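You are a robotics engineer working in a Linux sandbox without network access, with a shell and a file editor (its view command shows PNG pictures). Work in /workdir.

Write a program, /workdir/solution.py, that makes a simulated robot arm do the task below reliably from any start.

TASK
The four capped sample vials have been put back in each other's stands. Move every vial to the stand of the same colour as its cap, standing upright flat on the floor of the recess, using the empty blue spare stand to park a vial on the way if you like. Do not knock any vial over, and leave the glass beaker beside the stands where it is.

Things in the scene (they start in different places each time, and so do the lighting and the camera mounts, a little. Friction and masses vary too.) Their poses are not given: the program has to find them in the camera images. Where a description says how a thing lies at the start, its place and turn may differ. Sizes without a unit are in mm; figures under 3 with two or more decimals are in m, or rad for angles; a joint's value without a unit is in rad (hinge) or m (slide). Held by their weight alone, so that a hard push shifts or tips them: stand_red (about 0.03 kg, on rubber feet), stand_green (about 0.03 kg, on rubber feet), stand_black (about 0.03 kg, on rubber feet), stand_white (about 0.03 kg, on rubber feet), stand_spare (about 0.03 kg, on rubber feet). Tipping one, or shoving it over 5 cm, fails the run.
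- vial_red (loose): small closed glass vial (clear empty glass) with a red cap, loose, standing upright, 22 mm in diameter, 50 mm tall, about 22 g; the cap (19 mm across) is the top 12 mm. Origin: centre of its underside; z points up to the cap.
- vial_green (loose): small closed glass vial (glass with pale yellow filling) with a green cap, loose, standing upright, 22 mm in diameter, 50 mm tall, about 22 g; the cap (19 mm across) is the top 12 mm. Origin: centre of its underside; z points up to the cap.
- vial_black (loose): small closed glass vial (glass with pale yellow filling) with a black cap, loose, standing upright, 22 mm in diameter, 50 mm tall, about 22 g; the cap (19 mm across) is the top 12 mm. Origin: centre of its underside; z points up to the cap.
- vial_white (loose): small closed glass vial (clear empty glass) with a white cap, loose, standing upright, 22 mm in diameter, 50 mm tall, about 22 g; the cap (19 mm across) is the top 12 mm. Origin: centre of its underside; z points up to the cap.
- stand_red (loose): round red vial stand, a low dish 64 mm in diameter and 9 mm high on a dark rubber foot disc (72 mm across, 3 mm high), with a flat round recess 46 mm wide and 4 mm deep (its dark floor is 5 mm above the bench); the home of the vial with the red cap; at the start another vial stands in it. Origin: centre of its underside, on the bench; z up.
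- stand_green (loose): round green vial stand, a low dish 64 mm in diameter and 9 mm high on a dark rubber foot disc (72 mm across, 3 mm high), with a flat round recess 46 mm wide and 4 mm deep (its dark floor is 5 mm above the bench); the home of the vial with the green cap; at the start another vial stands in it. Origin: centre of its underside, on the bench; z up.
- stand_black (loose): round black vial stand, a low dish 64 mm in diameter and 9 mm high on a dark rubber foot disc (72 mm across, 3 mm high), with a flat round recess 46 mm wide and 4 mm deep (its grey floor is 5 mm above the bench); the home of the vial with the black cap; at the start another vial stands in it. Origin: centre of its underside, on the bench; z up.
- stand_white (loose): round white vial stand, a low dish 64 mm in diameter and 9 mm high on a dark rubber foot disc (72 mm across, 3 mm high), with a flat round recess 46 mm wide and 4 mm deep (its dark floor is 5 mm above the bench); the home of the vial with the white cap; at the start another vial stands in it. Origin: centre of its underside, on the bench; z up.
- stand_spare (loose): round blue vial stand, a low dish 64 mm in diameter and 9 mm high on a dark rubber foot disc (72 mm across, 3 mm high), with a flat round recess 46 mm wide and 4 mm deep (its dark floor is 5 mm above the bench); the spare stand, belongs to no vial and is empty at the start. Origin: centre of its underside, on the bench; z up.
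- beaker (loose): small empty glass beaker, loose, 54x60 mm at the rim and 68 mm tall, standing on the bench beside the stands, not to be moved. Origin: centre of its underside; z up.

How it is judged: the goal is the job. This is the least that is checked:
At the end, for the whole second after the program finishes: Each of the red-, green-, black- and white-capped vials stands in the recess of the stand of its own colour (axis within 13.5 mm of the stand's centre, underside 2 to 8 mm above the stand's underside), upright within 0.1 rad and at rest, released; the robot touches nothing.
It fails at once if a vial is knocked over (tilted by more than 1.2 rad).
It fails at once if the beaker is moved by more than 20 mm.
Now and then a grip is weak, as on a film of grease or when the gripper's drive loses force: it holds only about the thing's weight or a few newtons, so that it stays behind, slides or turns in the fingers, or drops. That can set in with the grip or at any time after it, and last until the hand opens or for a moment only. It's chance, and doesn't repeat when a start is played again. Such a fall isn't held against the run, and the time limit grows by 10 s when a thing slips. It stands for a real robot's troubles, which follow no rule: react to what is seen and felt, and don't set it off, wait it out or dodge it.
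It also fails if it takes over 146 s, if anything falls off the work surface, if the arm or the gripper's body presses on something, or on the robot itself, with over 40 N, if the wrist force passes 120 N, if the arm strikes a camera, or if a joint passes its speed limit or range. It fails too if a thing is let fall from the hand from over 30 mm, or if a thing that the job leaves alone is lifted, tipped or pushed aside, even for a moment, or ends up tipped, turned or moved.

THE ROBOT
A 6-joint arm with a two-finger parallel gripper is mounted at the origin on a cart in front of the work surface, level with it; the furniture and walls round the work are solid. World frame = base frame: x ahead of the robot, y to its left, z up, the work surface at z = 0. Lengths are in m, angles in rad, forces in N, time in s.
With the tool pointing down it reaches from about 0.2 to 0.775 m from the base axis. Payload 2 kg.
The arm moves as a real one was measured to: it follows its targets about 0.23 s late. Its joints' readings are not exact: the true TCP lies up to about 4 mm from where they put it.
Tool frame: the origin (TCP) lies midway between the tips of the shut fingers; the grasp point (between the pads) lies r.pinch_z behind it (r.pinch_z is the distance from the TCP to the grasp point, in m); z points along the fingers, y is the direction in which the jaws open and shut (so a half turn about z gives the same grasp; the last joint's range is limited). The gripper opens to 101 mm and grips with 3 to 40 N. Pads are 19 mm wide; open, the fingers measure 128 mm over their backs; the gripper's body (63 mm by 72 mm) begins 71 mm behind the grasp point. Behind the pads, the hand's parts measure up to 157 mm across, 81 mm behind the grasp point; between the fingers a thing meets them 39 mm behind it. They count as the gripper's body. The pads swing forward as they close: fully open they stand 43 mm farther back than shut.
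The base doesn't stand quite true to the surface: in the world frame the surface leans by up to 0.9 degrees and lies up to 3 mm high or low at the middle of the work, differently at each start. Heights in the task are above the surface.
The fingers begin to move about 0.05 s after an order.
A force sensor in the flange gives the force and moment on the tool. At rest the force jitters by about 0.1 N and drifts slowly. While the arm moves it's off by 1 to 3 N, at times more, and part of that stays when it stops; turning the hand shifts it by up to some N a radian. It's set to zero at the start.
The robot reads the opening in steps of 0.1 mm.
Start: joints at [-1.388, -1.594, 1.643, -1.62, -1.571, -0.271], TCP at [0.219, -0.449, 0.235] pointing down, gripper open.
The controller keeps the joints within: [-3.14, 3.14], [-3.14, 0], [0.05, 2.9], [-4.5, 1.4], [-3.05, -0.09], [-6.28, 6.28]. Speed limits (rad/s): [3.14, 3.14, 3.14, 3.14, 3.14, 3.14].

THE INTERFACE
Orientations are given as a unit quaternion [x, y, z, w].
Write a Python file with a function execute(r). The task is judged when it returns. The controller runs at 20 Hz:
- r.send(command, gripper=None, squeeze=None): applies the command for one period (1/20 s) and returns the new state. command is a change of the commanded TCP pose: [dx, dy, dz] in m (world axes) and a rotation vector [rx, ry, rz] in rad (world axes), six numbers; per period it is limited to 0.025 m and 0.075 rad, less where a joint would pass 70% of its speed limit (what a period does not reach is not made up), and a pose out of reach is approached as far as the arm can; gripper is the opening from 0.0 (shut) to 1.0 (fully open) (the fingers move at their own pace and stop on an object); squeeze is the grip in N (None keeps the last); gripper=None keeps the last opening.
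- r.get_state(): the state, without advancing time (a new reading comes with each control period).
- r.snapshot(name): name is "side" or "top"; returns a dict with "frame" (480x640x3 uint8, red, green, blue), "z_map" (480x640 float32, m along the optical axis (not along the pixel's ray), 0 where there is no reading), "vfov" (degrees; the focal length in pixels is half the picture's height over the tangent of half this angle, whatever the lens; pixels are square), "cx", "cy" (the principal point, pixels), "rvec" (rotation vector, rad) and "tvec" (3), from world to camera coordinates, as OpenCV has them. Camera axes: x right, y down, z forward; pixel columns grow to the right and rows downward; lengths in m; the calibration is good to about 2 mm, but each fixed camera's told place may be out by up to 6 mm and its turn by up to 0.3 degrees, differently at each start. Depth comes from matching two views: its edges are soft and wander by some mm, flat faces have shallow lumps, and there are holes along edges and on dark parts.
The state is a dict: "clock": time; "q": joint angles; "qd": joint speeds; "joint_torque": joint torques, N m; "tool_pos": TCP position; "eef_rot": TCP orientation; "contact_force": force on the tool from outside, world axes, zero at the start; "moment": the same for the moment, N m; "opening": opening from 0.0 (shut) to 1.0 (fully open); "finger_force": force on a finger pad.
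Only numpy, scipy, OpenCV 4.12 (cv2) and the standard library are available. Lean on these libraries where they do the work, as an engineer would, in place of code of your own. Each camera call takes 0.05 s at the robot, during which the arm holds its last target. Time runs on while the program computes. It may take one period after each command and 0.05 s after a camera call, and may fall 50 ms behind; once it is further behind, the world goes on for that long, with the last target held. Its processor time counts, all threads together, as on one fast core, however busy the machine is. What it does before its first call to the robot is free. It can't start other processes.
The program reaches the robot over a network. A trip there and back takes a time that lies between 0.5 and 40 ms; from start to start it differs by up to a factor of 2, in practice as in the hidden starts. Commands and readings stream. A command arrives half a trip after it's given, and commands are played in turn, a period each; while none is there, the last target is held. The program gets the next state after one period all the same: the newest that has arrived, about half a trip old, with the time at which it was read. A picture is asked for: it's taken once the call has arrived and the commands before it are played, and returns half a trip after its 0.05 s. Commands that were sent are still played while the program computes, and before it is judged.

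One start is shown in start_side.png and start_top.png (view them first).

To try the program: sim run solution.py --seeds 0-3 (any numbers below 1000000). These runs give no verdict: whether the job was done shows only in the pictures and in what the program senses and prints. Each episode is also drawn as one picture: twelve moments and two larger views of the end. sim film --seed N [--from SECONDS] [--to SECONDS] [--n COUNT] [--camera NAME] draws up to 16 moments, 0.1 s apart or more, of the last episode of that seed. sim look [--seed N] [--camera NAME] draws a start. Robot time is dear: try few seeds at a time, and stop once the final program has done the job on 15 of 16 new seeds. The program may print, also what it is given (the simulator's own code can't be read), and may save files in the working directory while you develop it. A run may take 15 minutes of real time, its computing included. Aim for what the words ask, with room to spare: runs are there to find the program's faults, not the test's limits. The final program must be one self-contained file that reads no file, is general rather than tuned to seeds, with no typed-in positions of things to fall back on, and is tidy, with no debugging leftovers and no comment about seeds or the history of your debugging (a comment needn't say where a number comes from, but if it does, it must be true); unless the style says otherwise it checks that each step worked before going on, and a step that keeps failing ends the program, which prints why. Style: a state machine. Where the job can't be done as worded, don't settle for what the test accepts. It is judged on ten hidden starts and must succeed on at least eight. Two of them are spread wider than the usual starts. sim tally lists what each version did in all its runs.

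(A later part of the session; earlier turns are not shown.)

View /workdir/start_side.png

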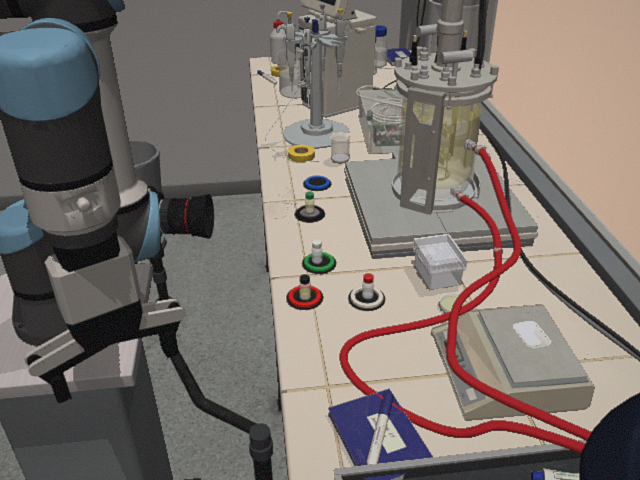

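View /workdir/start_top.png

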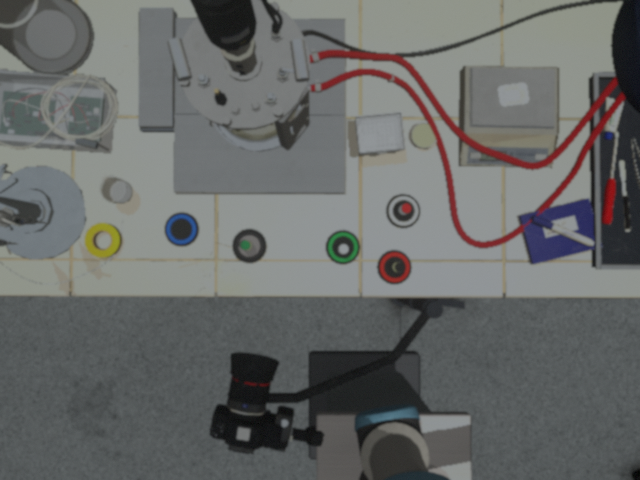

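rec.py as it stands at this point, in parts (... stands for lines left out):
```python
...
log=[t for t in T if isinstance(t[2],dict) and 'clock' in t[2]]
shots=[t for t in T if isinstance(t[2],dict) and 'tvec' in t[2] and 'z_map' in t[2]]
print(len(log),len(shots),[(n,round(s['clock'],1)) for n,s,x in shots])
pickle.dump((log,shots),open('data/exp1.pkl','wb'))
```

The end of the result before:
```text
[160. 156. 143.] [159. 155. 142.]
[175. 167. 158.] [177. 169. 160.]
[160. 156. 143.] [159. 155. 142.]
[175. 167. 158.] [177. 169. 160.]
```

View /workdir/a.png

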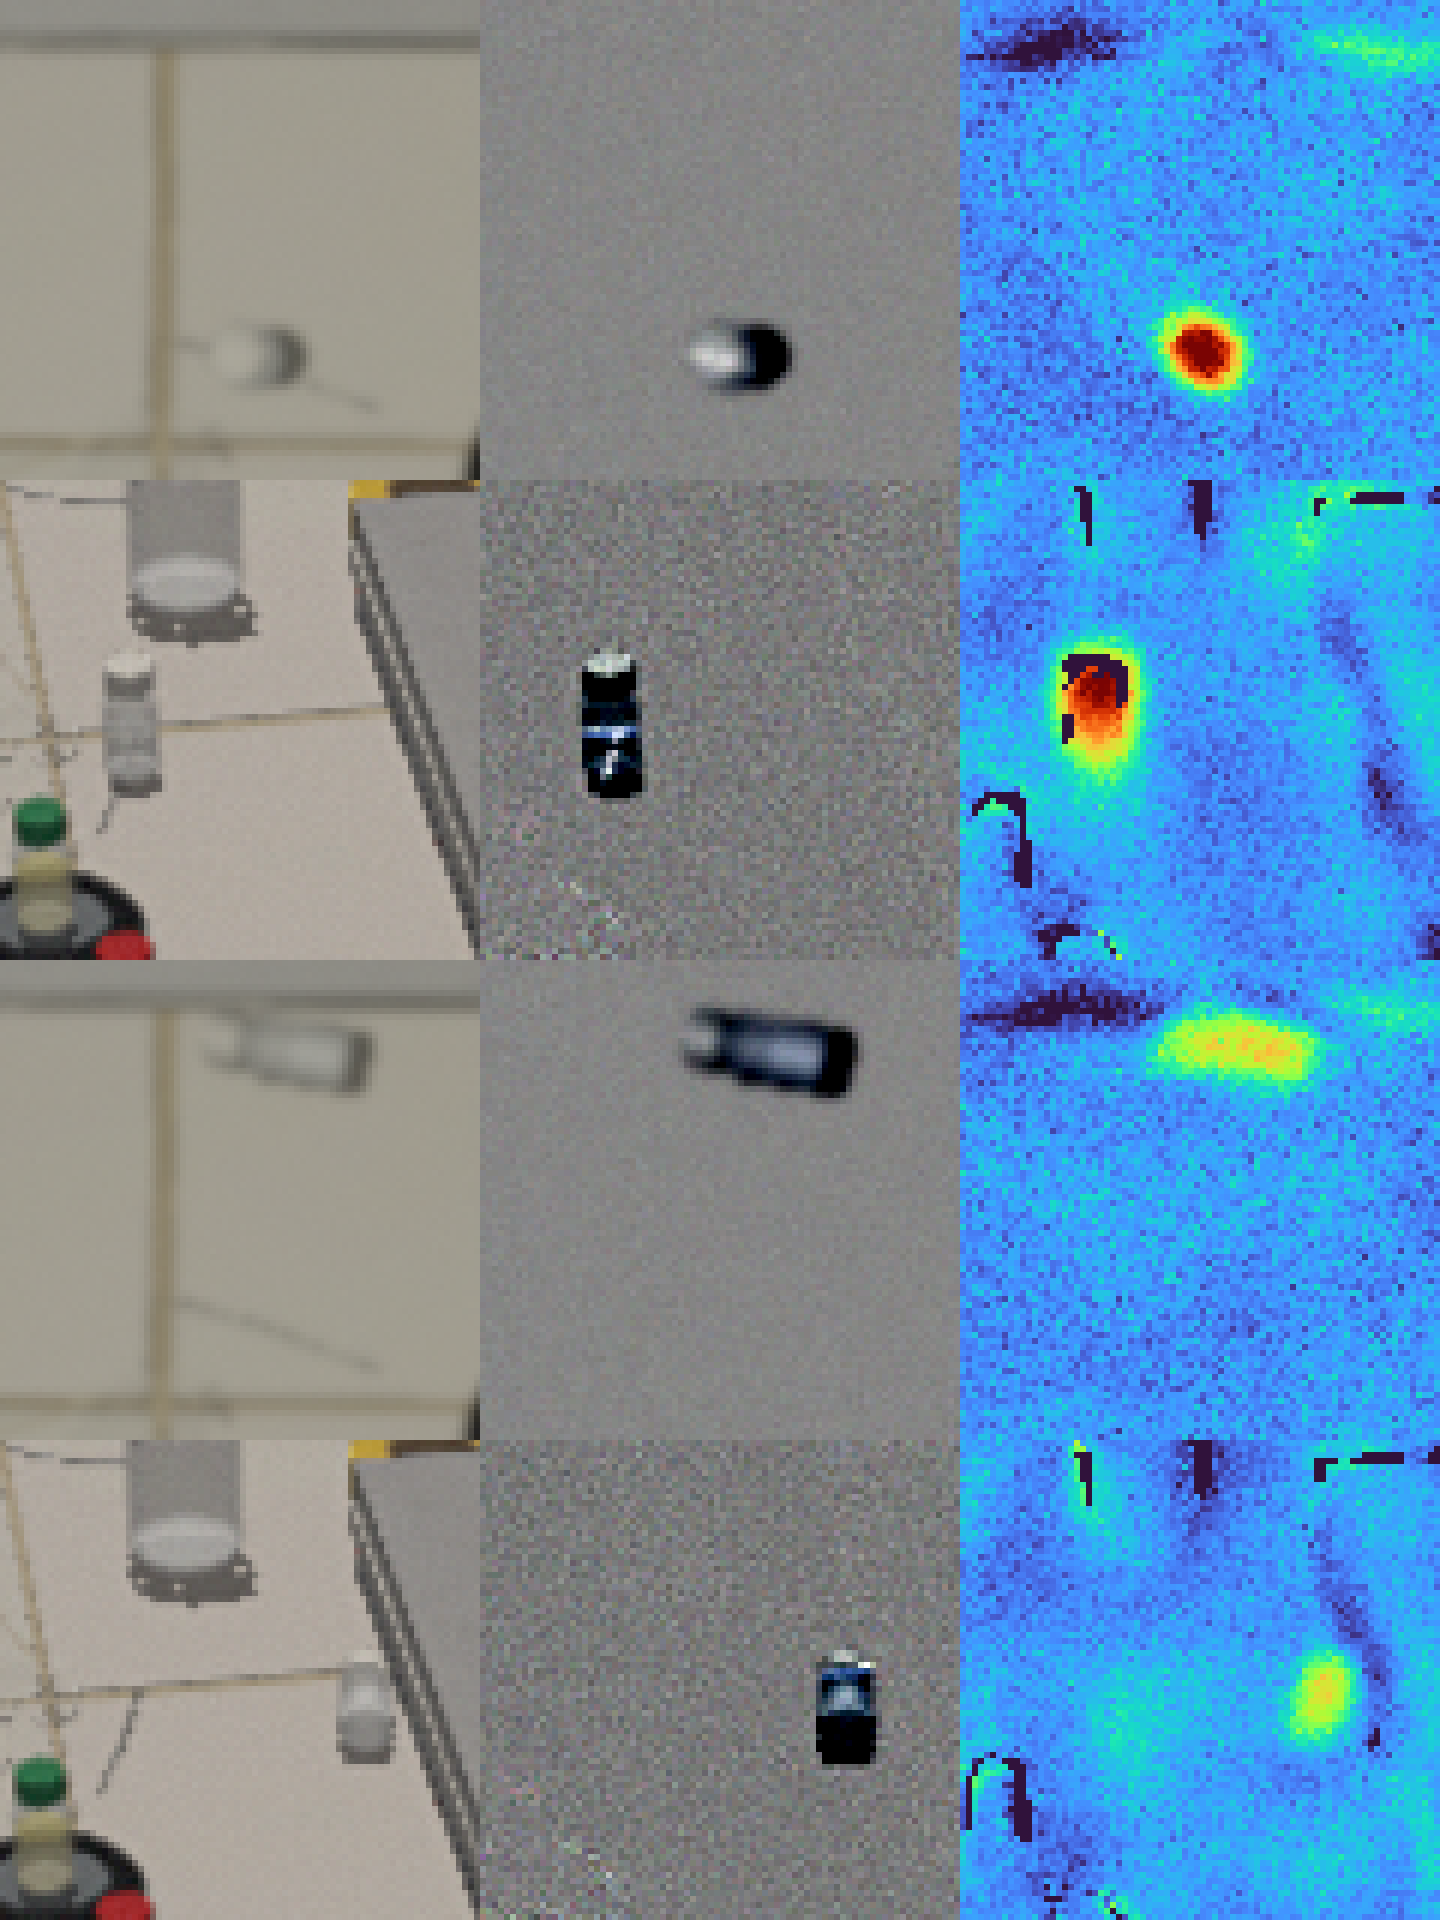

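```bash
cd /workdir; python3 - <<'E'
s=open('part1.py').read()
s=s[:s.index("# ---------------------------------------------------------------- finding vials")]
a=s.index("# Handling.");b=s.index("class Failure")
s=s[:a]+'''# Handling.
PERIOD = 0.05
GRIP_HEIGHT = 0.026    # TCP above the underside of a held vial
CARRY_HEIGHT = 0.027   # underside of a carried vial above the bench
HOVER_HEIGHT = 0.095   # TCP above the bench when the hand travels over the vials
LOOK_HEIGHT = 0.16     # TCP above the bench when the hand stands back for the cameras
OPEN_WIDTH, EMPTY_WIDTH, SQUEEZE = 0.044, 0.015, 10.0
TRAVEL_SPEED, CARRY_SPEED, NEAR_SPEED, TOUCH_SPEED, TURN_SPEED = 0.35, 0.12, 0.08, 0.008, 1.2
TOUCH_FORCE, BLOCK_FORCE, BUMP_FORCE = 2.0, 6.0, 20.0
SHOW_LEAN = 0.55       # lean of the hand that lets the top camera see the fingertips
HOME_TOLERANCE = 0.008
MIN_MATCH = 2.0        # least score at which a vial counts as seen
MAX_TRIES = 5


'''+s[b:]
s=s.replace('''    brightness = image.max(2)
    shifts = grid((0, 0), reach, 1.0)
    outside = sample(brightness, points + shifts[:, None] + 2.0 * normals)
    inside = sample(brightness, points + shifts[:, None] - 1.0 * normals)
    shift = shifts[np.argmax(np.clip((outside - inside) / (outside + inside + 1e-3), 0, 0.6).mean(1))]
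''','''    brightness = image.max(2)
    shifts = grid((0, 0), reach, 1.0)
    shift = shifts[np.argmax(edge_contrast(brightness, points + shifts[:, None], normals, 0.6).mean(1))]
''')
s=s.replace('''def edge_contrast(brightness, points, normals):
    """From 0 to 1: how clearly the picture goes from dark to light across each point."""''','''def edge_contrast(brightness, points, normals, full):
    """How clearly the picture goes from dark to light across each point: 1 from the contrast `full` up."""''')
s=s.replace("np.clip(4 * (outside - inside) / (outside + inside + 1e-3), 0, 1)","np.clip((outside - inside) / (outside + inside + 1e-3) / full, 0, 1)")
s=s.replace("pixels + np.float32(radius) * normal, normal)","pixels + np.float32(radius) * normal, normal, 0.25)")
s=s.replace('''def outline(pixels''','''def fill_holes(values, holes):
    """The values with each hole replaced by the nearest reading."""
    return values[tuple(ndimage.distance_transform_edt(holes, return_distances=False, return_indices=True))]


def outline(pixels''')
s+='''# ---------------------------------------------------------------- finding vials

@dataclass
class Vial:
    centre: np.ndarray
    axis: np.ndarray    # towards the cap
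    score: float = 0.0  # how well it matched the pictures

    @property
    def base(self):
        return self.centre - self.axis * VIAL_HEIGHT / 2

    @property
    def upright(self):
        return self.axis[2] > 0.5

    def parts(self):
        """Points on the cap and points on the glass."""
        return (cylinder(self.base, CAP_RADIUS, GLASS_SEEN[1], VIAL_HEIGHT, self.axis),
                cylinder(self.base, VIAL_RADIUS, *GLASS_SEEN, self.axis))


def paint(picture, pixels, colour):
    """Fill the convex hull of the given places, with soft edges."""
    left, top = np.maximum(np.int32(pixels.min(0)) - 2, 0)
    right, bottom = np.maximum(np.int32(pixels.max(0)) + 3, 0)
    patch = picture[top:bottom, left:right]
    if patch.size:
        patch += silhouette(patch.shape, pixels - (left, top))[..., None] * (np.float32(colour) - patch)


def draw_stands(camera, shape, plane, stands):
    """A drawing of the bare bench with the empty stands on it."""
    picture = np.ones(shape, np.float32)
    for name, xy in stands.items():
        centre = plane.at(xy)
        rim = cylinder(centre, RIM_RADIUS - 0.001, FLOOR_HEIGHT, RIM_HEIGHT)
        floor = circle(centre + UP * (FLOOR_HEIGHT + RIM_HEIGHT) / 2, RECESS_RADIUS - 0.001)
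        paint(picture, camera.project(cylinder(centre, FOOT_RADIUS, 0, FOOT_HEIGHT)), DARK)
        paint(picture, camera.project(rim), RIM_COLOURS[name])
        paint(picture, camera.project(floor), GREY if name == "black" else DARK)
    return cv2.GaussianBlur(picture, None, 0.8)


def scenery_mask(camera, shape, plane, stands):
    """1 where neither a stand nor a vial in it can be in the picture, else 0."""
    mask = np.ones((*shape[:2], 1), np.float32)
    for centre in plane.at(list(stands.values())):
        paint(mask, camera.project(cylinder(centre, FOOT_RADIUS + 0.003, 0, RIM_HEIGHT)), 0)
        paint(mask, camera.project(cylinder(centre, RECESS_RADIUS, 0, RIM_HEIGHT + VIAL_HEIGHT)), 0)
    return np.round(mask[..., 0])


def likeness(image, colour, dimmest, brightest, spread=0.09):
    """Log-likelihood that each pixel shows a colour under light between the given strengths."""
    colour = np.float32(colour)
    light = np.clip((image * colour).sum(-1) / ((colour * colour).sum(-1) + 1e-6), dimmest, brightest)
    error = ((image - light[..., None] * colour) ** 2).sum(-1)
    return np.log(np.exp(-error / (2 * spread ** 2)) + 0.03)


class Matcher:
    """Scores poses of a vial near a point in one camera's view."""

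    WINDOW, KERNEL = 48, 26  # half sizes, pixels

    def __init__(self, camera, near):
        self.camera, self.middle = camera, np.round(camera.project(near))

    def crop(self, picture):
        return cv2.getRectSubPix(np.float32(picture), (2 * self.WINDOW + 1,) * 2, tuple(self.middle))

    def scores(self, centres, axis):
        vial = Vial(centres[len(centres) // 2], axis)
        corner = self.camera.project(vial.centre) - self.KERNEL
        cap, glass = (silhouette((2 * self.KERNEL + 1,) * 2, self.camera.project(points) - corner)
                      for points in vial.parts())
        if axis @ (self.camera.place - vial.centre) > 0:
            glass *= 1 - cap
        else:
            cap *= 1 - glass
        pixels = self.camera.project(centres) - self.middle + self.WINDOW
        return sample(self.response(vial, cap, glass), pixels, cv2.INTER_CUBIC)

    def response(self, vial, cap, glass):
        """The score for each pixel at which the given silhouettes might be centred."""
        raise NotImplementedError


class ColourMatcher(Matcher):
    """How much better a vial explains the colours than the scene without it does."""

    def __init__(self, camera, near, colour, image, drawing, first, scenery):
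        super().__init__(camera, near)
        image, drawing, first, scenery = map(self.crop, (image, drawing, first, scenery))
        plain = np.maximum(likeness(image, drawing, 0.9, 1.1) - scenery, likeness(image, drawing, 0.5, 1.1) - 1)
        unchanged = np.maximum(likeness(image, first, 0.97, 1.03, 0.025) + 1.5,
                               likeness(image, first, 0.45, 0.75, 0.025))
        plain = np.where(scenery > 0, np.maximum(plain, unchanged), plain)
        cap_area = np.pi * (CAP_RADIUS * camera.focal / np.linalg.norm(near - camera.place)) ** 2
        self.cap_gain = (likeness(image, CAP_COLOURS[colour], 0.5, 1.2) - plain) / cap_area
        self.glass_gain = (likeness(image - 0.35 * drawing, BODY_TINTS[colour], 0.3, 0.75) - plain) / cap_area

    def response(self, vial, cap, glass):
        return cv2.filter2D(self.cap_gain, -1, cap) + 0.4 * cv2.filter2D(self.glass_gain, -1, glass)


class ReliefMatcher(Matcher):
    """How much better a vial explains the top camera's heights than flat ground does."""

    def __init__(self, camera, near, relief):
        super().__init__(camera, near)
        self.relief = self.crop(relief)

    def response(self, vial, cap, glass):
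        heights = VIAL_HEIGHT * (cap + 0.6 * glass) if vial.upright else 1.8 * VIAL_RADIUS * (cap + glass)
        heights = cv2.GaussianBlur(heights, None, 2.0)
        return 60 * (cv2.filter2D(self.relief, -1, heights) - np.sum(heights ** 2) / 2)
'''
open('part1.py','w').write(s)
E
cat > part2.py <<'E'


# ---------------------------------------------------------------- obstacles

def hand_pose(tcp, yaw, lean=0.0):
    """A pose of the hand: TCP, compass direction of the jaws, and lean about that direction."""
    return np.r_[tcp, yaw, lean]


def hand_rotation(pose):
    yaw, lean = pose[3:]
    jaws = np.array([np.cos(yaw), np.sin(yaw), 0])
    along = -np.cos(lean) * UP - np.sin(lean) * np.cross(jaws, UP)
    return Rotation.from_matrix(np.c_[np.cross(jaws, along), jaws, along])


class Terrain:
    """Heights above the bench of everything but the stands and vials, on a grid over the arm's reach."""

    CELL = 0.005
    CORNER, SHAPE = np.array([0.20, -0.70]), (130, 290)

    def __init__(self, cloud, stands):
        points = cloud[np.isfinite(cloud[..., 2])]
        heights = points[:, 2] - fit_bench(cloud)[0].at(points)[:, 2]
        cells = np.int32(np.round((points[:, :2] - self.CORNER) / self.CELL))
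        inside = np.all((cells >= 0) & (cells < self.SHAPE), 1)
        top = np.full(self.SHAPE, -np.inf)
        np.maximum.at(top, tuple(cells[inside].T), heights[inside])
        self.heights = fill_holes(top, np.isinf(top))
        self.xy = self.CORNER + self.CELL * np.moveaxis(np.indices(self.SHAPE), 0, -1)
        for xy in stands.values():
            self.heights[self.disc(xy, FOOT_RADIUS)] = 0
        parts, _ = ndimage.label(self.heights > -0.02)
        self.bench = np.isin(parts, [parts[self.cell(xy)] for xy in stands.values()])
        self.from_edge = self.CELL * ndimage.distance_transform_edt(self.bench)

    def cell(self, xy):
        index = np.int32(np.round((np.asarray(xy)[..., :2] - self.CORNER) / self.CELL))
        return tuple(np.moveaxis(np.clip(index, 0, np.subtract(self.SHAPE, 1)), -1, 0))

    def disc(self, xy, radius):
        return np.linalg.norm(self.xy - xy[:2], axis=-1) <= radius

    def front_edge(self, xy):
        """The x of the bench's edge on the robot's side of a place."""
        row, column = self.cell(xy)
        return self.xy[np.flatnonzero(~self.bench[:row, column]).max(initial=0), column, 0]


class Obstacles:
    """What the hand and its load must not touch: the terrain and the vials left standing."""

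    # The open hand and the wrist as balls: place across the jaws, place along the fingers, radius.
    BALLS = np.array([(side * y, z, radius) for side in (-1, 1) for y, z, radius in (
        (0.029, -0.010, 0.012), (0.031, -0.025, 0.013), (0.040, -0.046, 0.018),
        (0.031, -0.070, 0.022), (0.030, -0.105, 0.038))]
        + [(0, -0.15, 0.048), (0, -0.21, 0.048), (0, -0.27, 0.060), (0, -0.34, 0.075)])

    def __init__(self, terrain, vials):
        self.terrain = terrain
        # Depth reads thin things low, so every height gets a margin.
        self.heights = np.where(terrain.heights > 0.022, terrain.heights + 0.015, 0)
        for vial in vials:
            for along in (0, VIAL_HEIGHT / 2, VIAL_HEIGHT):
                spot = terrain.disc(vial.base + along * vial.axis, VIAL_RADIUS + 0.003)
                self.heights[spot] = np.maximum(self.heights[spot], VIAL_HEIGHT + RIM_HEIGHT)
        self.room = terrain.CELL * ndimage.distance_transform_edt(self.heights == 0)
        solid = self.heights[::2, ::2] > 0
        self.places = terrain.xy[::2, ::2][solid]
        self.tops = ndimage.maximum_filter(self.heights, 2)[::2, ::2][solid]

    def clearance(self, pose):
        """The least gap between the open hand and the obstacles."""
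        centres = pose[:3] + hand_rotation(pose).apply(np.c_[np.zeros(len(self.BALLS)), self.BALLS[:, :2]])
        across = spatial.distance.cdist(centres[:, :2], self.places)
        gaps = np.hypot(across, np.maximum(centres[:, 2:] - self.tops, 0)) - self.BALLS[:, 2:]
        return gaps.min(initial=np.inf)

    def route(self, start, goal):
        """A way over the bench that keeps off obstacles and the edge, and the tallest thing on it."""
        terrain, edge = self.terrain, self.terrain.from_edge
        cost = (1 + 6 * np.clip((0.060 - self.room) / 0.030, 0, 1) ** 2 + 60 * (self.room < 0.030)
                + 3 * np.clip((0.060 - edge) / 0.030, 0, 1) ** 2 + 200 * (edge < 0.020))
        number = np.arange(cost.size).reshape(cost.shape)
        here, links = number[2:-2, 2:-2].ravel(), []
        for dx, dy in ((0, 1), (1, 0), (1, 1), (1, -1), (1, 2), (1, -2), (2, 1), (2, -1)):
            there = here + dx * cost.shape[1] + dy
            links.append((np.hypot(dx, dy) * (cost.flat[here] + cost.flat[there]), here, there))
        weights, tails, heads = map(np.concatenate, zip(*links))
        graph = sparse.csr_matrix((weights, (tails, heads)), shape=(cost.size,) * 2)
        _, onward = csgraph.dijkstra(
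            graph, directed=False, indices=number[terrain.cell(goal)], return_predecessors=True)
        nodes = [number[terrain.cell(start)]]
        while onward[nodes[-1]] >= 0:
            nodes.append(onward[nodes[-1]])
        way = np.vstack([start[:2], terrain.xy.reshape(-1, 2)[nodes[1:-1]], goal[:2]])
        return way, max(self.heights[terrain.disc(xy, 0.028)].max() for xy in way)


# ---------------------------------------------------------------- the scene

class Scene:
    """What the cameras know: their own poses, the bench, the stands and the vials."""

    def __init__(self, robot):
        self.robot = robot
        self.plane, self.told, self.vials = Plane(), {}, {}
        self.stand_sights, self.tip_sights = [], []
        depth = {"top": self.depth("top", 4), "side": self.depth("side", 1)}
        self.bench_pixels = {name: fit_bench(camera.cloud(depth[name]))[1] for name, camera in self.told.items()}
        self.cameras, self.first_depth, self.first = dict(self.told), depth["top"], self.pictures()
        self.stands = find_stands(self.told["top"], self.first["top"], self.bench_pixels["top"])
        for name, camera in self.told.items():
            for stand, xy in self.stands.items():
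                pixel = stand_pixel(camera, self.first[name], self.plane.at(xy), 3 if name == "top" else 13)
                if pixel is not None:
                    self.stand_sights.append((name, stand, pixel))
        self.terrain = self.scenery = self.still_heights = self.images = self.drawings = None

    def depth(self, name, count):
        """The mean of some depth maps, NaN where none has a reading."""
        shots = [self.robot.snapshot(name) for _ in range(count)]
        self.told.setdefault(name, Camera(shots[0]))
        maps = np.array([shot["z_map"] for shot in shots])
        readings = (maps > 0).sum(0)
        return np.where(readings > 0, maps.sum(0) / np.maximum(readings, 1), np.nan)

    def pictures(self):
        """A picture from each camera, scaled so that the bench has the colour (1, 1, 1)."""
        frames = {name: np.float32(self.robot.snapshot(name)["frame"]) for name in self.told}
        return {name: frame / np.median(frame[self.bench_pixels[name]][::7], 0) for name, frame in frames.items()}

    def height_image(self, depth):
        """The height above the bench of what each pixel of the top camera sees."""
        cloud = self.cameras["top"].cloud(depth)
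        heights = cloud[..., 2] - fit_bench(cloud)[0].at(cloud)[..., 2]
        return np.float32(fill_holes(heights, np.isnan(heights)))

    def showing_spot(self, end, used):
        """A TCP place near one end of the row of stands where both cameras see plain bench behind it."""
        stands = np.array(list(self.stands.values()))
        wanted = np.array([stands[:, 0].mean(), np.percentile(stands[:, 1], 50 + 35 * end)])
        spots = self.plane.at(grid(wanted, 0.15, 0.01), HOVER_HEIGHT)
        spots = spots[(np.abs(spots[:, 0] - wanted[0]) < 0.045) & (spots[:, 1] < stands[:, 1].max() + 0.05)
                      & (spots[:, 1] > stands[:, 1].min() - 0.05)]
        merit = -np.linalg.norm(spots[:, :2] - wanted, axis=1)
        for name, camera in self.cameras.items():
            plain = cv2.medianBlur(self.first[name].min(2), 3) > 0.5
            room = cv2.distanceTransform(np.uint8(plain), cv2.DIST_L2, 3)
            merit += 0.03 * np.minimum(sample(room, camera.project(spots)), 18)
        for spot in used:
            merit -= np.linalg.norm(spots - spot, axis=1) < 0.04
        return spots[np.argmax(merit)]

    def sight_fingertips(self, tcp, rotation):
        """Note where both cameras see the shut fingertips; False if one of them does not."""
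        sights = [(name, tcp, fingertip_pixel(self.cameras[name], image, tcp, rotation))
                  for name, image in self.pictures().items()]
        if any(pixel is None for _, _, pixel in sights):
            return False
        self.tip_sights += sights
        return True

    def calibrate(self):
        """Move the scene into the arm's frame; False if the sights contradict each other."""
        *fitted, misfit = adjust(self.told, self.stands, self.stand_sights, self.tip_sights)
        if misfit > 1.5:
            self.tip_sights = []
            return False
        self.cameras, self.plane, self.stands = fitted
        self.terrain = Terrain(self.cameras["top"].cloud(self.first_depth), self.stands)
        self.scenery = {name: scenery_mask(camera, self.first[name].shape, self.plane, self.stands)
                        for name, camera in self.cameras.items()}
        self.still_heights = np.where(self.scenery["top"] > 0, self.height_image(self.first_depth), FLOOR_HEIGHT)
        return True

    def look(self):
        """Take fresh pictures and follow any stand that has shifted."""
        self.images, top = self.pictures(), self.cameras["top"]
        for stand, xy in self.stands.items():
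            pixel = stand_pixel(top, self.images["top"], self.plane.at(xy), 8)
            if pixel is not None and np.linalg.norm(top.on_plane(pixel, self.plane) - xy) > 0.002:
                self.stands[stand] = top.on_plane(pixel, self.plane)
                print(f"the {stand} stand has shifted")
        self.drawings = {name: draw_stands(camera, self.images[name].shape, self.plane, self.stands)
                         for name, camera in self.cameras.items()}

    def from_stands(self, places):
        """The distance from each place to the centre of the nearest stand."""
        return spatial.distance.cdist(np.atleast_2d(places)[:, :2], list(self.stands.values())).min(1)

    def resting_centres(self, places, axis):
        """Where the centres of vials resting at the given places would be."""
        distance = self.from_stands(places)
        if axis[2] > 0.5:
            lift = np.select([distance < RECESS_RADIUS - 0.008, distance < RIM_RADIUS + 0.006],
                             [FLOOR_HEIGHT, RIM_HEIGHT - 0.002])
            return self.plane.at(places, lift + VIAL_HEIGHT / 2)
        return self.plane.at(places, np.interp(distance, (0.02, 0.045), (RIM_HEIGHT - 0.002, 0)) + VIAL_RADIUS)

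    def match(self, colour, xy, reach, axes=(UP,), relief=None):
        """The pose, within reach of a place and along one of the axes, that fits a vial best."""
        near = self.plane.at(xy, VIAL_HEIGHT / 2)
        matchers = [ColourMatcher(camera, near, colour, self.images[name], self.drawings[name],
                                  self.first[name], self.scenery[name]) for name, camera in self.cameras.items()]
        if relief is not None:
            matchers.append(ReliefMatcher(self.cameras["top"], near, relief))
        fits = []
        for axis in axes:
            centres = self.resting_centres(grid(xy[:2], reach, 0.0005 if axis[2] > 0.5 else 0.001), axis)
            scores = sum(matcher.scores(centres, axis) for matcher in matchers)
            fits.append(Vial(centres[np.argmax(scores)], axis, scores.max()))
        return max(fits, key=lambda vial: vial.score)

    def identify_vials(self):
        """Find which stand holds which vial."""
        colours = list(CAP_COLOURS)
        fits = [[self.match(colour, xy, 0.013) for xy in self.stands.values()] for colour in colours]
        pairs = optimize.linear_sum_assignment([[vial.score for vial in row] for row in fits], maximize=True)
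        self.vials = {colours[i]: fits[i][j] for i, j in zip(*pairs)}

    def search(self, colour):
        """Find a vial, upright or lying, where it was expected or at a new bump on the bench."""
        top, heights = self.cameras["top"], self.height_image(self.depth("top", 4))
        relief = np.clip(heights - self.still_heights, -0.005, VIAL_HEIGHT)
        bumps = heights - np.maximum(ndimage.maximum_filter(self.still_heights, 7), 0)
        bumps[ndimage.maximum_filter(heights, 15) > HOVER_HEIGHT] = 0
        for other in self.others(colour):
            for part in other.parts():
                pixels = top.project(part)
                for margin in grid((0, 0), 3, 6):
                    paint(bumps[..., None], pixels + margin, 0)
        bumps = cv2.GaussianBlur(bumps, None, 3.0)
        places = [self.vials[colour].centre[:2]]
        for _ in range(2):
            row, column = np.unravel_index(np.argmax(bumps), bumps.shape)
            xy = top.on_plane(np.array([column, row]), self.plane, heights[row, column])
            if bumps[row, column] > 0.007 and np.linalg.norm(xy - places[0]) > 0.01:
                places.append(xy)
            cv2.circle(bumps, (int(column), int(row)), 20, 0, -1)
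        axes = [UP, *circle(np.zeros(3), 1.0, count=36)]
        return max((self.match(colour, xy, 0.022, axes, relief) for xy in places), key=lambda vial: vial.score)

    def others(self, colour):
        return [vial for name, vial in self.vials.items() if name != colour]

    def offset(self, colour, stand):
        return np.linalg.norm(self.vials[colour].centre[:2] - self.stands[stand])

    def is_free(self, stand, colour):
        return all(self.offset(other, stand) > FOOT_RADIUS for other in self.vials if other != colour)


# ---------------------------------------------------------------- planning transfers

@dataclass
class Transfer:
    """One pick and place."""
    colour: str
    grip: np.ndarray   # hand pose at the pick
    goal: np.ndarray   # hand pose at the set-down
    way: np.ndarray    # the xy places in between
    height: float      # of the TCP above the bench on the way
    result: Vial       # where the vial is expected afterwards
    fallen: bool       # whether the vial is picked up lying
    doubt: float       # how far from the planned height the set-down may come


class Planner:
    """Works out the transfer of one vial."""

    RIGHTING_LEAN = np.pi / 4

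    def __init__(self, scene, colour, mid_yaw):
        self.scene, self.colour, self.vial, self.mid_yaw = scene, colour, scene.vials[colour], mid_yaw
        self.obstacles = Obstacles(scene.terrain, scene.others(colour))

    def roomy_pose(self, tcp, yaw):
        """The upright pose at a place that leaves the fingers room and turns little from a yaw."""
        poses = [hand_pose(tcp, self.mid_yaw + turn) for turn in np.radians(np.arange(-90, 91, 15))]
        return max(poses, key=lambda pose: min(self.obstacles.clearance(pose), 0.025) - 0.003 * abs(pose[3] - yaw))

    def to_stand(self, stand, yaw):
        """Take an upright vial to a stand, low and round whatever is in the way."""
        floor = self.scene.plane.at(self.scene.stands[stand], FLOOR_HEIGHT)
        grip = self.roomy_pose(self.vial.base + GRIP_HEIGHT * UP, yaw)
        goal = self.roomy_pose(floor + GRIP_HEIGHT * UP, grip[3])
        way, tallest = self.obstacles.route(grip, goal)
        return Transfer(self.colour, grip, goal, way, GRIP_HEIGHT + max(CARRY_HEIGHT, tallest + 0.010),
                        Vial(floor + UP * VIAL_HEIGHT / 2, UP), fallen=False, doubt=0.004)

    def can_lean(self, pose):
        """Whether the hand can lean so: clear of things, not away from the robot, the wrist off its base."""
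        back = -hand_rotation(pose).apply(UP)
        return (back[:2] @ unit(pose[:2]) < 0.25 and np.linalg.norm((pose[:3] + 0.33 * back)[:2]) > 0.29
                and self.obstacles.clearance(pose) > 0.005)

    def fallen_grip(self, yaw, lean):
        """A pose across the lying vial with the fingertips just above whatever is under them."""
        tcp = self.vial.base + (0.016 if lean else 0.022) * self.vial.axis
        fingers = tcp[:2] + np.outer(np.linspace(-0.035, 0.035, 9), (np.cos(yaw), np.sin(yaw)))
        ground = RIM_HEIGHT - 0.002 if self.scene.from_stands(fingers).min() < FOOT_RADIUS else 0
        return hand_pose(self.scene.plane.at(tcp, ground + 0.002 + PAD_WIDTH / 2 * abs(np.sin(lean))), yaw, lean)

    def leaning_place(self, lean, yaw):
        """A clear place on the bench near the vial, and a yaw, at which the hand can lean so."""
        scene, terrain = self.scene, self.scene.terrain
        spots = grid(self.vial.centre[:2], 0.30, 0.02)
        cells = terrain.cell(spots)
        spots = spots[(self.obstacles.room[cells] > 0.05) & (terrain.from_edge[cells] > 0.06)
                      & (ndimage.maximum_filter(terrain.heights, 11)[cells] < 0.012)
                      & (scene.from_stands(spots) > FOOT_RADIUS + 0.04)]
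        yaws = sorted(self.mid_yaw + np.radians(np.arange(-180, 180, 30)), key=lambda choice: abs(choice - yaw))
        for xy in spots[np.argsort(np.linalg.norm(spots - self.vial.centre[:2], axis=1))][:60]:
            for choice in yaws:
                if all(self.can_lean(hand_pose(scene.plane.at(xy, 0.01), choice + slack, lean))
                       for slack in (0, -0.2, 0.2)):
                    return xy, choice
        raise Failure(f"there is no room to stand the {self.colour} vial up")

    def righting(self):
        """Stand a lying vial on the bench, or, if the hand cannot lean over its cap, lay it where it can.

        The hand takes the vial leaning towards the cap and swings a quarter turn about its jaws.
        """
        heading = np.arctan2(self.vial.axis[1], self.vial.axis[0])
        yaw = self.mid_yaw + (heading - self.mid_yaw) % np.pi - np.pi / 2
        lean = self.RIGHTING_LEAN * np.sign(np.sin(yaw - heading))
        grip = self.fallen_grip(yaw, lean)
        if self.can_lean(grip):
            xy, yaw = self.leaning_place(-lean, yaw)
            goal, rest = hand_pose(np.zeros(3), yaw, -lean), VIAL_HEIGHT / 2
        else:
            grip = self.fallen_grip(yaw, 0.0)
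            if self.obstacles.clearance(grip) < -0.003:
                raise Failure(f"the fingers have no room round the fallen {self.colour} vial")
            xy, yaw = self.leaning_place(lean, yaw)
            goal, rest = hand_pose(np.zeros(3), yaw), VIAL_RADIUS
        swing = hand_rotation(goal) * hand_rotation(grip).inv()
        result = Vial(self.scene.plane.at(xy, rest), swing.apply(self.vial.axis))
        goal[:3] = result.centre + swing.apply(grip[:3] - self.vial.centre)
        return Transfer(self.colour, grip, goal, np.array([grip[:2], goal[:2]]), HOVER_HEIGHT,
                        result, fallen=True, doubt=0.008)


# ---------------------------------------------------------------- the arm

class Arm:
    """Smooth moves of the commanded hand pose, watched through the force sensor."""

    def __init__(self, robot):
        self.robot, self.state = robot, robot.get_state()
        self.commanded_rotation = self.rotation
        jaws = self.rotation.apply((0, 1, 0))
        self.pose = hand_pose(self.tcp, np.arctan2(jaws[1], jaws[0]))

    @property
    def tcp(self):
        return np.array(self.state["tool_pos"])

    @property
    def rotation(self):
        return Rotation.from_quat(self.state["eef_rot"])

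    @property
    def force(self):
        return np.array(self.state["contact_force"])

    @property
    def width(self):
        return self.state["opening"] * STROKE

    def step(self, pose=None, **gripper):
        pose = self.pose if pose is None else pose
        rotation = hand_rotation(pose)
        change = np.r_[pose[:3] - self.pose[:3], (rotation * self.commanded_rotation.inv()).as_rotvec()]
        self.state = self.robot.send(change, **gripper)
        self.pose, self.commanded_rotation = pose, rotation

    def wait(self, seconds):
        for _ in range(round(seconds / PERIOD)):
            self.step()

    def halt(self):
        """Take back the part of the command that the arm has not yet carried out."""
        self.step(hand_pose(self.tcp, *self.pose[3:]))
        self.wait(0.25)

    def move(self, legs, stop=lambda: False, within=None, ease=0.35):
        """Run through legs (pose, speed) with rounded corners, then wait until `within` of the end.

        Returns False if stop() cut the move short.
        """
        poses = np.array([self.pose] + [pose for pose, _ in legs])
        changes = np.diff(poses, axis=0)
        durations = np.maximum(np.linalg.norm(changes[:, :3], axis=1) / [speed for _, speed in legs],
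                               np.linalg.norm(changes[:, 3:], axis=1) / TURN_SPEED)
        times = np.r_[0, np.cumsum(durations + 1e-6)]
        ticks = np.arange(-ease / 2, times[-1] + ease / 2 + PERIOD, PERIOD)
        track = np.transpose([np.interp(ticks, times, values) for values in poses.T])
        track = ndimage.uniform_filter1d(track, round(ease / PERIOD) | 1, axis=0, mode="nearest")
        resting = self.force
        for pose in track[1:]:
            self.step(pose)
            if stop():
                return False
            if np.linalg.norm(self.force - resting) > BUMP_FORCE:
                self.halt()
                raise Failure("the hand ran into something")
        return within is None or self.settle(within, stop)

    def settle(self, within, stop=lambda: False):
        """Wait until the arm has caught up with its command; False if stop() came first."""
        for _ in range(40):
            turn = (self.rotation * self.commanded_rotation.inv()).magnitude()
            if np.linalg.norm(self.tcp - self.pose[:3]) < within and turn < 20 * within:
                return True
            self.step()
            if stop():
                return False
        raise Failure("the arm does not reach its target")

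    def start_fingers(self, width):
        self.step(gripper=width / STROKE, squeeze=SQUEEZE)

    def fingers(self, width):
        """Open or shut the fingers and wait until they have stopped."""
        self.start_fingers(width)
        self.wait(0.15)
        for _ in range(30):
            before = self.width
            self.wait(0.1)
            if abs(self.width - before) < 0.0003:
                break


# ---------------------------------------------------------------- the job

State = enum.Enum("State", "SURVEY CALIBRATE STAND_BACK LOOK PLAN REACH GRIP LIFT CARRY SET_DOWN RESCUE RELEASE DONE")


class Job:
    """The state machine: each state is the method of its name, which returns the next state."""

    def __init__(self, robot):
        self.robot, self.arm = robot, Arm(robot)
        self.mid_yaw = self.arm.pose[3]
        self.scene = self.transfer = self.held_width = None
        self.showing_spots, self.setbacks = [], collections.Counter()

    def run(self):
        state = State.SURVEY
        while state is not State.DONE:
            state = getattr(self, state.name.lower())()

    def say(self, text):
        print(f"{self.arm.state['clock']:6.1f} s  {text}")

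    def count(self, event):
        """Report an event, and give up when it keeps coming back."""
        self.setbacks[event] += 1
        if self.setbacks[event] > MAX_TRIES:
            raise Failure(f"{MAX_TRIES} tries were not enough: {event}")
        self.say(event)

    def setback(self, reason, then):
        self.count(reason)
        return then

    def above(self, pose, height, lean=None):
        """The pose moved straight up or down to a height above the bench."""
        return hand_pose(self.scene.plane.at(pose, height), pose[3], pose[4] if lean is None else lean)

    def grip_failing(self):
        """Whether the vial has left the fingers, has slid to its narrower cap, or is barely squeezed."""
        arm = self.arm
        if self.transfer.fallen:
            return arm.width < EMPTY_WIDTH
        return arm.width < self.held_width - 0.0012 or arm.state["finger_force"] < 0.3 * SQUEEZE

    def lower(self, legs):
        """Go down through the legs until something is touched or the fingers are empty."""
        arm, resting = self.arm, self.arm.force[2]
        if not arm.move(legs, lambda: arm.force[2] - resting > TOUCH_FORCE or arm.width < EMPTY_WIDTH,
                        within=0.0005, ease=0.15):
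            arm.halt()

    def survey(self):
        """Find the bench and the stands."""
        try:
            self.scene = Scene(self.robot)
        except Failure as failure:
            return self.setback(str(failure), State.SURVEY)
        self.arm.start_fingers(0)
        return State.CALIBRATE

    def calibrate(self):
        """Show the shut fingertips to both cameras, first at one end of the stands, then at the other."""
        arm, scene = self.arm, self.scene
        second = bool(scene.tip_sights)
        self.showing_spots.append(scene.showing_spot(1 if second else -1, self.showing_spots))
        arm.move([(hand_pose(self.showing_spots[-1], -np.pi / 2, SHOW_LEAN), TRAVEL_SPEED)], within=0.0003)
        if arm.width > 0.001 or not scene.sight_fingertips(arm.tcp, arm.rotation):
            return self.setback("the shut fingertips are not seen clearly", State.CALIBRATE)
        if not second:
            return State.CALIBRATE
        if not scene.calibrate():
            return self.setback("the cameras and the arm disagree", State.CALIBRATE)
        arm.start_fingers(OPEN_WIDTH)
        return State.STAND_BACK

    def stand_back(self):
        """Rise, and leave the cameras' view of the bench."""
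        arm = self.arm
        back = hand_pose((self.scene.terrain.front_edge(arm.pose) - 0.05, arm.pose[1], 0), arm.pose[3])
        arm.move([(self.above(arm.pose, HOVER_HEIGHT), NEAR_SPEED), (self.above(arm.pose, HOVER_HEIGHT, 0), NEAR_SPEED),
                  (self.above(back, LOOK_HEIGHT), TRAVEL_SPEED)], within=0.02)
        return State.LOOK

    def look(self):
        """Find every vial; the one last handled, and any that is not where it stood, by a full search."""
        scene = self.scene
        scene.look()
        if not scene.vials:
            scene.identify_vials()
        for colour, known in scene.vials.items():
            seen = scene.match(colour, known.centre, 0.006)
            handled = self.transfer is not None and self.transfer.colour == colour
            if handled or not known.upright or seen.score < MIN_MATCH:
                seen = scene.search(colour)
            if seen.score < MIN_MATCH:
                return self.setback(f"the {colour} vial is not seen", State.LOOK)
            scene.vials[colour] = seen
            if not seen.upright and np.linalg.norm(seen.centre - known.centre) > 0.003:
                self.arm.wait(0.5)
                return self.setback(f"the {colour} vial lies on its side and may be rolling", State.LOOK)
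        return State.PLAN

    def plan(self):
        """Choose the next transfer: stand a fallen vial up, take one home, or park one to make room."""
        scene = self.scene
        fallen = [colour for colour, vial in scene.vials.items() if not vial.upright]
        astray = [colour for colour in scene.vials if scene.offset(colour, colour) > HOME_TOLERANCE]
        ready = [colour for colour in astray if scene.is_free(colour, colour)]
        parkable = [colour for colour in astray if scene.is_free("spare", colour)]

        def detour(colour):
            onward = np.linalg.norm(scene.stands["spare"] - scene.stands[colour])
            return scene.offset(colour, "spare") + onward - scene.offset(colour, colour)

        if fallen:
            self.count(f"picking up the fallen {fallen[0]} vial")
            self.transfer = Planner(scene, fallen[0], self.mid_yaw).righting()
        elif not astray:
            offsets = ", ".join(f"{colour} {1000 * scene.offset(colour, colour):.1f}" for colour in scene.vials)
            self.say(f"done: every vial stands in its own stand (mm off centre: {offsets})")
            return State.DONE
        elif ready or parkable:
            colour = ready[0] if ready else min(parkable, key=detour)
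            stand = colour if ready else "spare"
            self.count(f"moving the {colour} vial to the {stand} stand")
            self.transfer = Planner(scene, colour, self.mid_yaw).to_stand(stand, self.arm.pose[3])
        else:
            raise Failure("no stand is free")
        return State.REACH

    def reach(self):
        """Bring the open fingers down round the vial."""
        arm, grip = self.arm, self.transfer.grip
        arm.move([(self.above(grip, HOVER_HEIGHT, 0), TRAVEL_SPEED), (self.above(grip, HOVER_HEIGHT), TRAVEL_SPEED)],
                 within=0.01)
        resting, legs = arm.force[2], [(grip, NEAR_SPEED)]
        if self.transfer.fallen:
            legs = [(grip + hand_pose(0.02 * UP, 0), NEAR_SPEED), (grip, 2 * TOUCH_SPEED)]
        if not arm.move(legs, lambda: arm.force[2] - resting > BLOCK_FORCE, within=0.001):
            arm.halt()
            return self.setback(f"the fingers met something by the {self.transfer.colour} vial", State.STAND_BACK)
        return State.GRIP

    def grip(self):
        self.arm.fingers(0)
        self.held_width = self.arm.width
        if not EMPTY_WIDTH < self.held_width < 2 * VIAL_RADIUS + 0.003:
            return self.setback(f"the fingers missed the {self.transfer.colour} vial", State.RELEASE)
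        return State.RESCUE if self.grip_failing() else State.LIFT

    def lift(self):
        arm, height = self.arm, self.transfer.height
        legs = [(self.above(arm.pose, height), NEAR_SPEED), (self.above(arm.pose, height, 0), NEAR_SPEED)]
        return State.CARRY if arm.move(legs, self.grip_failing, within=0.003) else State.RESCUE

    def carry(self):
        transfer = self.transfer
        yaws = np.linspace(transfer.grip[3], transfer.goal[3], len(transfer.way))
        legs = [(hand_pose(tcp, yaw), CARRY_SPEED)
                for tcp, yaw in zip(self.scene.plane.at(transfer.way, transfer.height), yaws)]
        legs.append((self.above(transfer.goal, transfer.height), CARRY_SPEED))
        return State.SET_DOWN if self.arm.move(legs, self.grip_failing, within=0.003) else State.RESCUE

    def set_down(self):
        """Lower the vial until it is felt to rest, or, if it slides in the fingers, until it must."""
        transfer = self.transfer
        doubt = hand_pose(transfer.doubt * UP, 0)
        self.lower([(transfer.goal + 1.5 * doubt, NEAR_SPEED / 2), (transfer.goal - doubt, TOUCH_SPEED)])
        self.scene.vials[transfer.colour] = transfer.result
        return State.RELEASE

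    def rescue(self):
        """The grip is failing: stop, and put the vial, if still held, on the nearest flat ground."""
        arm, scene, colour = self.arm, self.scene, self.transfer.colour
        self.count(f"the {colour} vial is slipping")
        arm.wait(0.3)
        xy = arm.pose[:2]
        if arm.width > EMPTY_WIDTH:
            stand = min(scene.stands, key=lambda name: np.linalg.norm(scene.stands[name] - xy))
            away, clear = xy - scene.stands[stand], FOOT_RADIUS + VIAL_RADIUS + 0.003
            if RECESS_RADIUS - VIAL_RADIUS - 0.003 < np.linalg.norm(away) < clear:
                xy = scene.stands[stand] + (0 if scene.is_free(stand, colour) else clear * unit(away))
                raised = arm.pose + hand_pose(RIM_HEIGHT * UP, 0)
                arm.move([(raised, NEAR_SPEED), (np.r_[xy, raised[2:]], NEAR_SPEED)], within=0.003)
            elif Obstacles(scene.terrain, scene.others(colour)).room[scene.terrain.cell(xy)] < 0.025:
                return self.finish_carry()
            base = Vial(scene.resting_centres(xy[None], UP)[0], UP).base
            self.lower([(hand_pose(base + (GRIP_HEIGHT - 0.002) * UP, arm.pose[3]), 2 * TOUCH_SPEED)])
        scene.vials[colour] = Vial(scene.plane.at(xy, VIAL_HEIGHT / 2), UP)
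        return State.RELEASE

    def finish_carry(self):
        """With no flat ground below, take the slipping vial the rest of the way."""
        way, arm = self.transfer.way, self.arm
        rest = way[np.argmin(np.linalg.norm(way - arm.pose[:2], axis=1)):]
        arm.move([(hand_pose(tcp, self.transfer.goal[3]), CARRY_SPEED)
                  for tcp in self.scene.plane.at(rest, self.transfer.height + RIM_HEIGHT)], within=0.003)
        return State.SET_DOWN

    def release(self):
        self.arm.fingers(OPEN_WIDTH)
        if self.arm.width < OPEN_WIDTH - 0.005:
            return self.setback("the fingers do not open", State.RELEASE)
        return State.STAND_BACK


def execute(r):
    try:
        Job(r).run()
    except Failure as failure:
        print(f"stopped: {failure}")
E
sed -i 's/^import copy/import collections\nimport copy/; s/^from scipy.spatial.transform/from scipy.sparse import csgraph\nfrom scipy.spatial.transform/' part1.py
cat part1.py part2.py > solution.py
cat > wrap.py <<'E'


_execute = execute
def execute(r):
    import pickle, time, traceback, os
    name = 'data/r_%d' % (time.time() * 1e6 % 1e9); os.mkdir(name)
    class W:
        pinch_z = r.pinch_z
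        log = []; shots = []
        def get_state(s): return r.get_state()
        def send(s, c, **k):
            st = r.send(c, **k); s.log.append((np.array(c), k, st)); return st
        def snapshot(s, n):
            x = r.snapshot(n); s.shots.append((n, r.get_state(), x)); return x
    w = W()
    try: _execute(w)
    except Exception: print(traceback.format_exc())
    finally:
        print(name)
        pickle.dump((w.log, None), open(name + '/log.pkl', 'wb'))
        for i in range(0, len(w.shots), 20): pickle.dump(w.shots[i:i + 20], open(name + '/s%03d.pkl' % i, 'wb'))
E
cat > t4.py <<'E'
exec(open('solution.py').read())
import pickle,time
log,S=pickle.load(open('data/exp1.pkl','rb'))
class R:
    q=[]
    def snapshot(s,n):
        i=s.q.pop(0);assert S[i][0]==n;return S[i][2]
r=R();r.q=[0,1,2,4,3,4,5];s=Scene(r)
for i in(6,8):
    r.q=[i,i+1];st=S[i][1];print(s.sight_fingertips(st['tool_pos'],Rotation.from_quat(st['eef_rot'])))
print(s.calibrate());r.q=[10,11];s.look();s.identify_vials();print(s.vials)
for i in(12,20):
    r.q=[i,i+1,i+2,i+3,i+4,i+5];s.look();t=time.time();v=s.search('white');print(v,time.time()-t)
    r.q=[i+2,i+3,i+4,i+5];h=s.height_image(s.depth('top',4));rel=np.clip(h-s.still_heights,-.005,.05)
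    for a in(UP,v.axis,-v.axis if i==20 else np.array([0,1.,0])):print('   ',a.round(2),s.match('white',v.centre,.022,[a],rel),s.match('white',v.centre,.022,[a]).score)
    for c in('red','green','black'):
        r.q=[i+2,i+3,i+4,i+5];s.vials['white']=v;print(c,s.search(c))
t=time.time()
try:print(Planner(s,'white',-2.69).righting())
except Failure as e:print(e)
print(time.time()-t)
r.q=[28,29];s.look();print(s.match('black',np.array([.44,.04]),.03,[UP,*circle(np.zeros(3),1.,count=36)]))
E
python3 t4.py
```

```text
True
True
True
{'red': Vial(centre=array([0.47670861, 0.13533029, 0.03187034]), axis=array([0., 0., 1.]), score=np.float64(7.810402530500643)), 'green': Vial(centre=array([0.45641876, 0.22908512, 0.03248462]), axis=array([0., 0., 1.]), score=np.float64(5.697915448252226)), 'black': Vial(centre=array([0.56633869, 0.02361849, 0.03102298]), axis=array([0., 0., 1.]), score=np.float64(5.696337432733411)), 'white': Vial(centre=array([ 0.59470511, -0.10918483,  0.03015352]), axis=array([0., 0., 1.]), score=np.float64(8.654450780743169))}
Vial(centre=array([0.50179677, 0.33746494, 0.02807332]), axis=array([0., 0., 1.]), score=np.float64(4.8395124576443935)) 0.5899989604949951
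    [0. 0. 1.] Vial(centre=array([0.50179677, 0.33746494, 0.02807332]), axis=array([0., 0., 1.]), score=np.float64(4.8360359396426)) 1.5597417012193642
    [0. 0. 1.] Vial(centre=array([0.50179677, 0.33746494, 0.02807332]), axis=array([0., 0., 1.]), score=np.float64(4.8360359396426)) 1.5597417012193642
    [0. 1. 0.] Vial(centre=array([0.50279677, 0.33946494, 0.0140839 ]), axis=array([0., 1., 0.]), score=np.float64(1.396966491142258)) -0.8573289444552754
red Vial(centre=array([0.47620861, 0.13583029, 0.03187431]), axis=array([0., 0., 1.]), score=np.float64(11.601899847633035))
green Vial(centre=array([0.45641876, 0.23008512, 0.03249079]), axis=array([0., 0., 1.]), score=np.float64(9.098593901066556))
black Vial(centre=array([0.56683869, 0.02511849, 0.03103135]), axis=array([0., 0., 1.]), score=np.float64(8.485131744209998))
Vial(centre=array([0.59358815, 0.32976809, 0.01386394]), axis=array([-0.17364818, -0.98480775,  0.        ]), score=np.float64(4.210062451941204)) 0.6502995491027832
    [0. 0. 1.] Vial(centre=array([0.59108815, 0.31976809, 0.02780665]), axis=array([0., 0., 1.]), score=np.float64(0.06886079839046844)) 0.704504366250907
    [-0.17 -0.98  0.  ] Vial(centre=array([0.59358815, 0.33076809, 0.01387011]), axis=array([-0.17364818, -0.98480775,  0.        ]), score=np.float64(4.2157416198748585)) 2.64628395729855
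    [ 0.17  0.98 -0.  ] Vial(centre=array([0.59258815, 0.32376809, 0.01382869]), axis=array([ 0.17364818,  0.98480775, -0.        ]), score=np.float64(3.4465948685371277)) 2.088584163655225
red Vial(centre=array([0.47620861, 0.13583029, 0.03187431]), axis=array([0., 0., 1.]), score=np.float64(11.564287408082992))
green Vial(centre=array([0.45641876, 0.22958512, 0.03248771]), axis=array([0., 0., 1.]), score=np.float64(8.674453507799827))
black Vial(centre=array([0.56683869, 0.02461849, 0.03102827]), axis=array([0., 0., 1.]), score=np.float64(8.319507639895729))
the fingers have no room round the fallen white vial
0.005376338958740234
Vial(centre=array([0.446     , 0.042     , 0.01234863]), axis=array([-0.76604444,  0.64278761,  0.        ]), score=np.float64(0.790709984532729))
```

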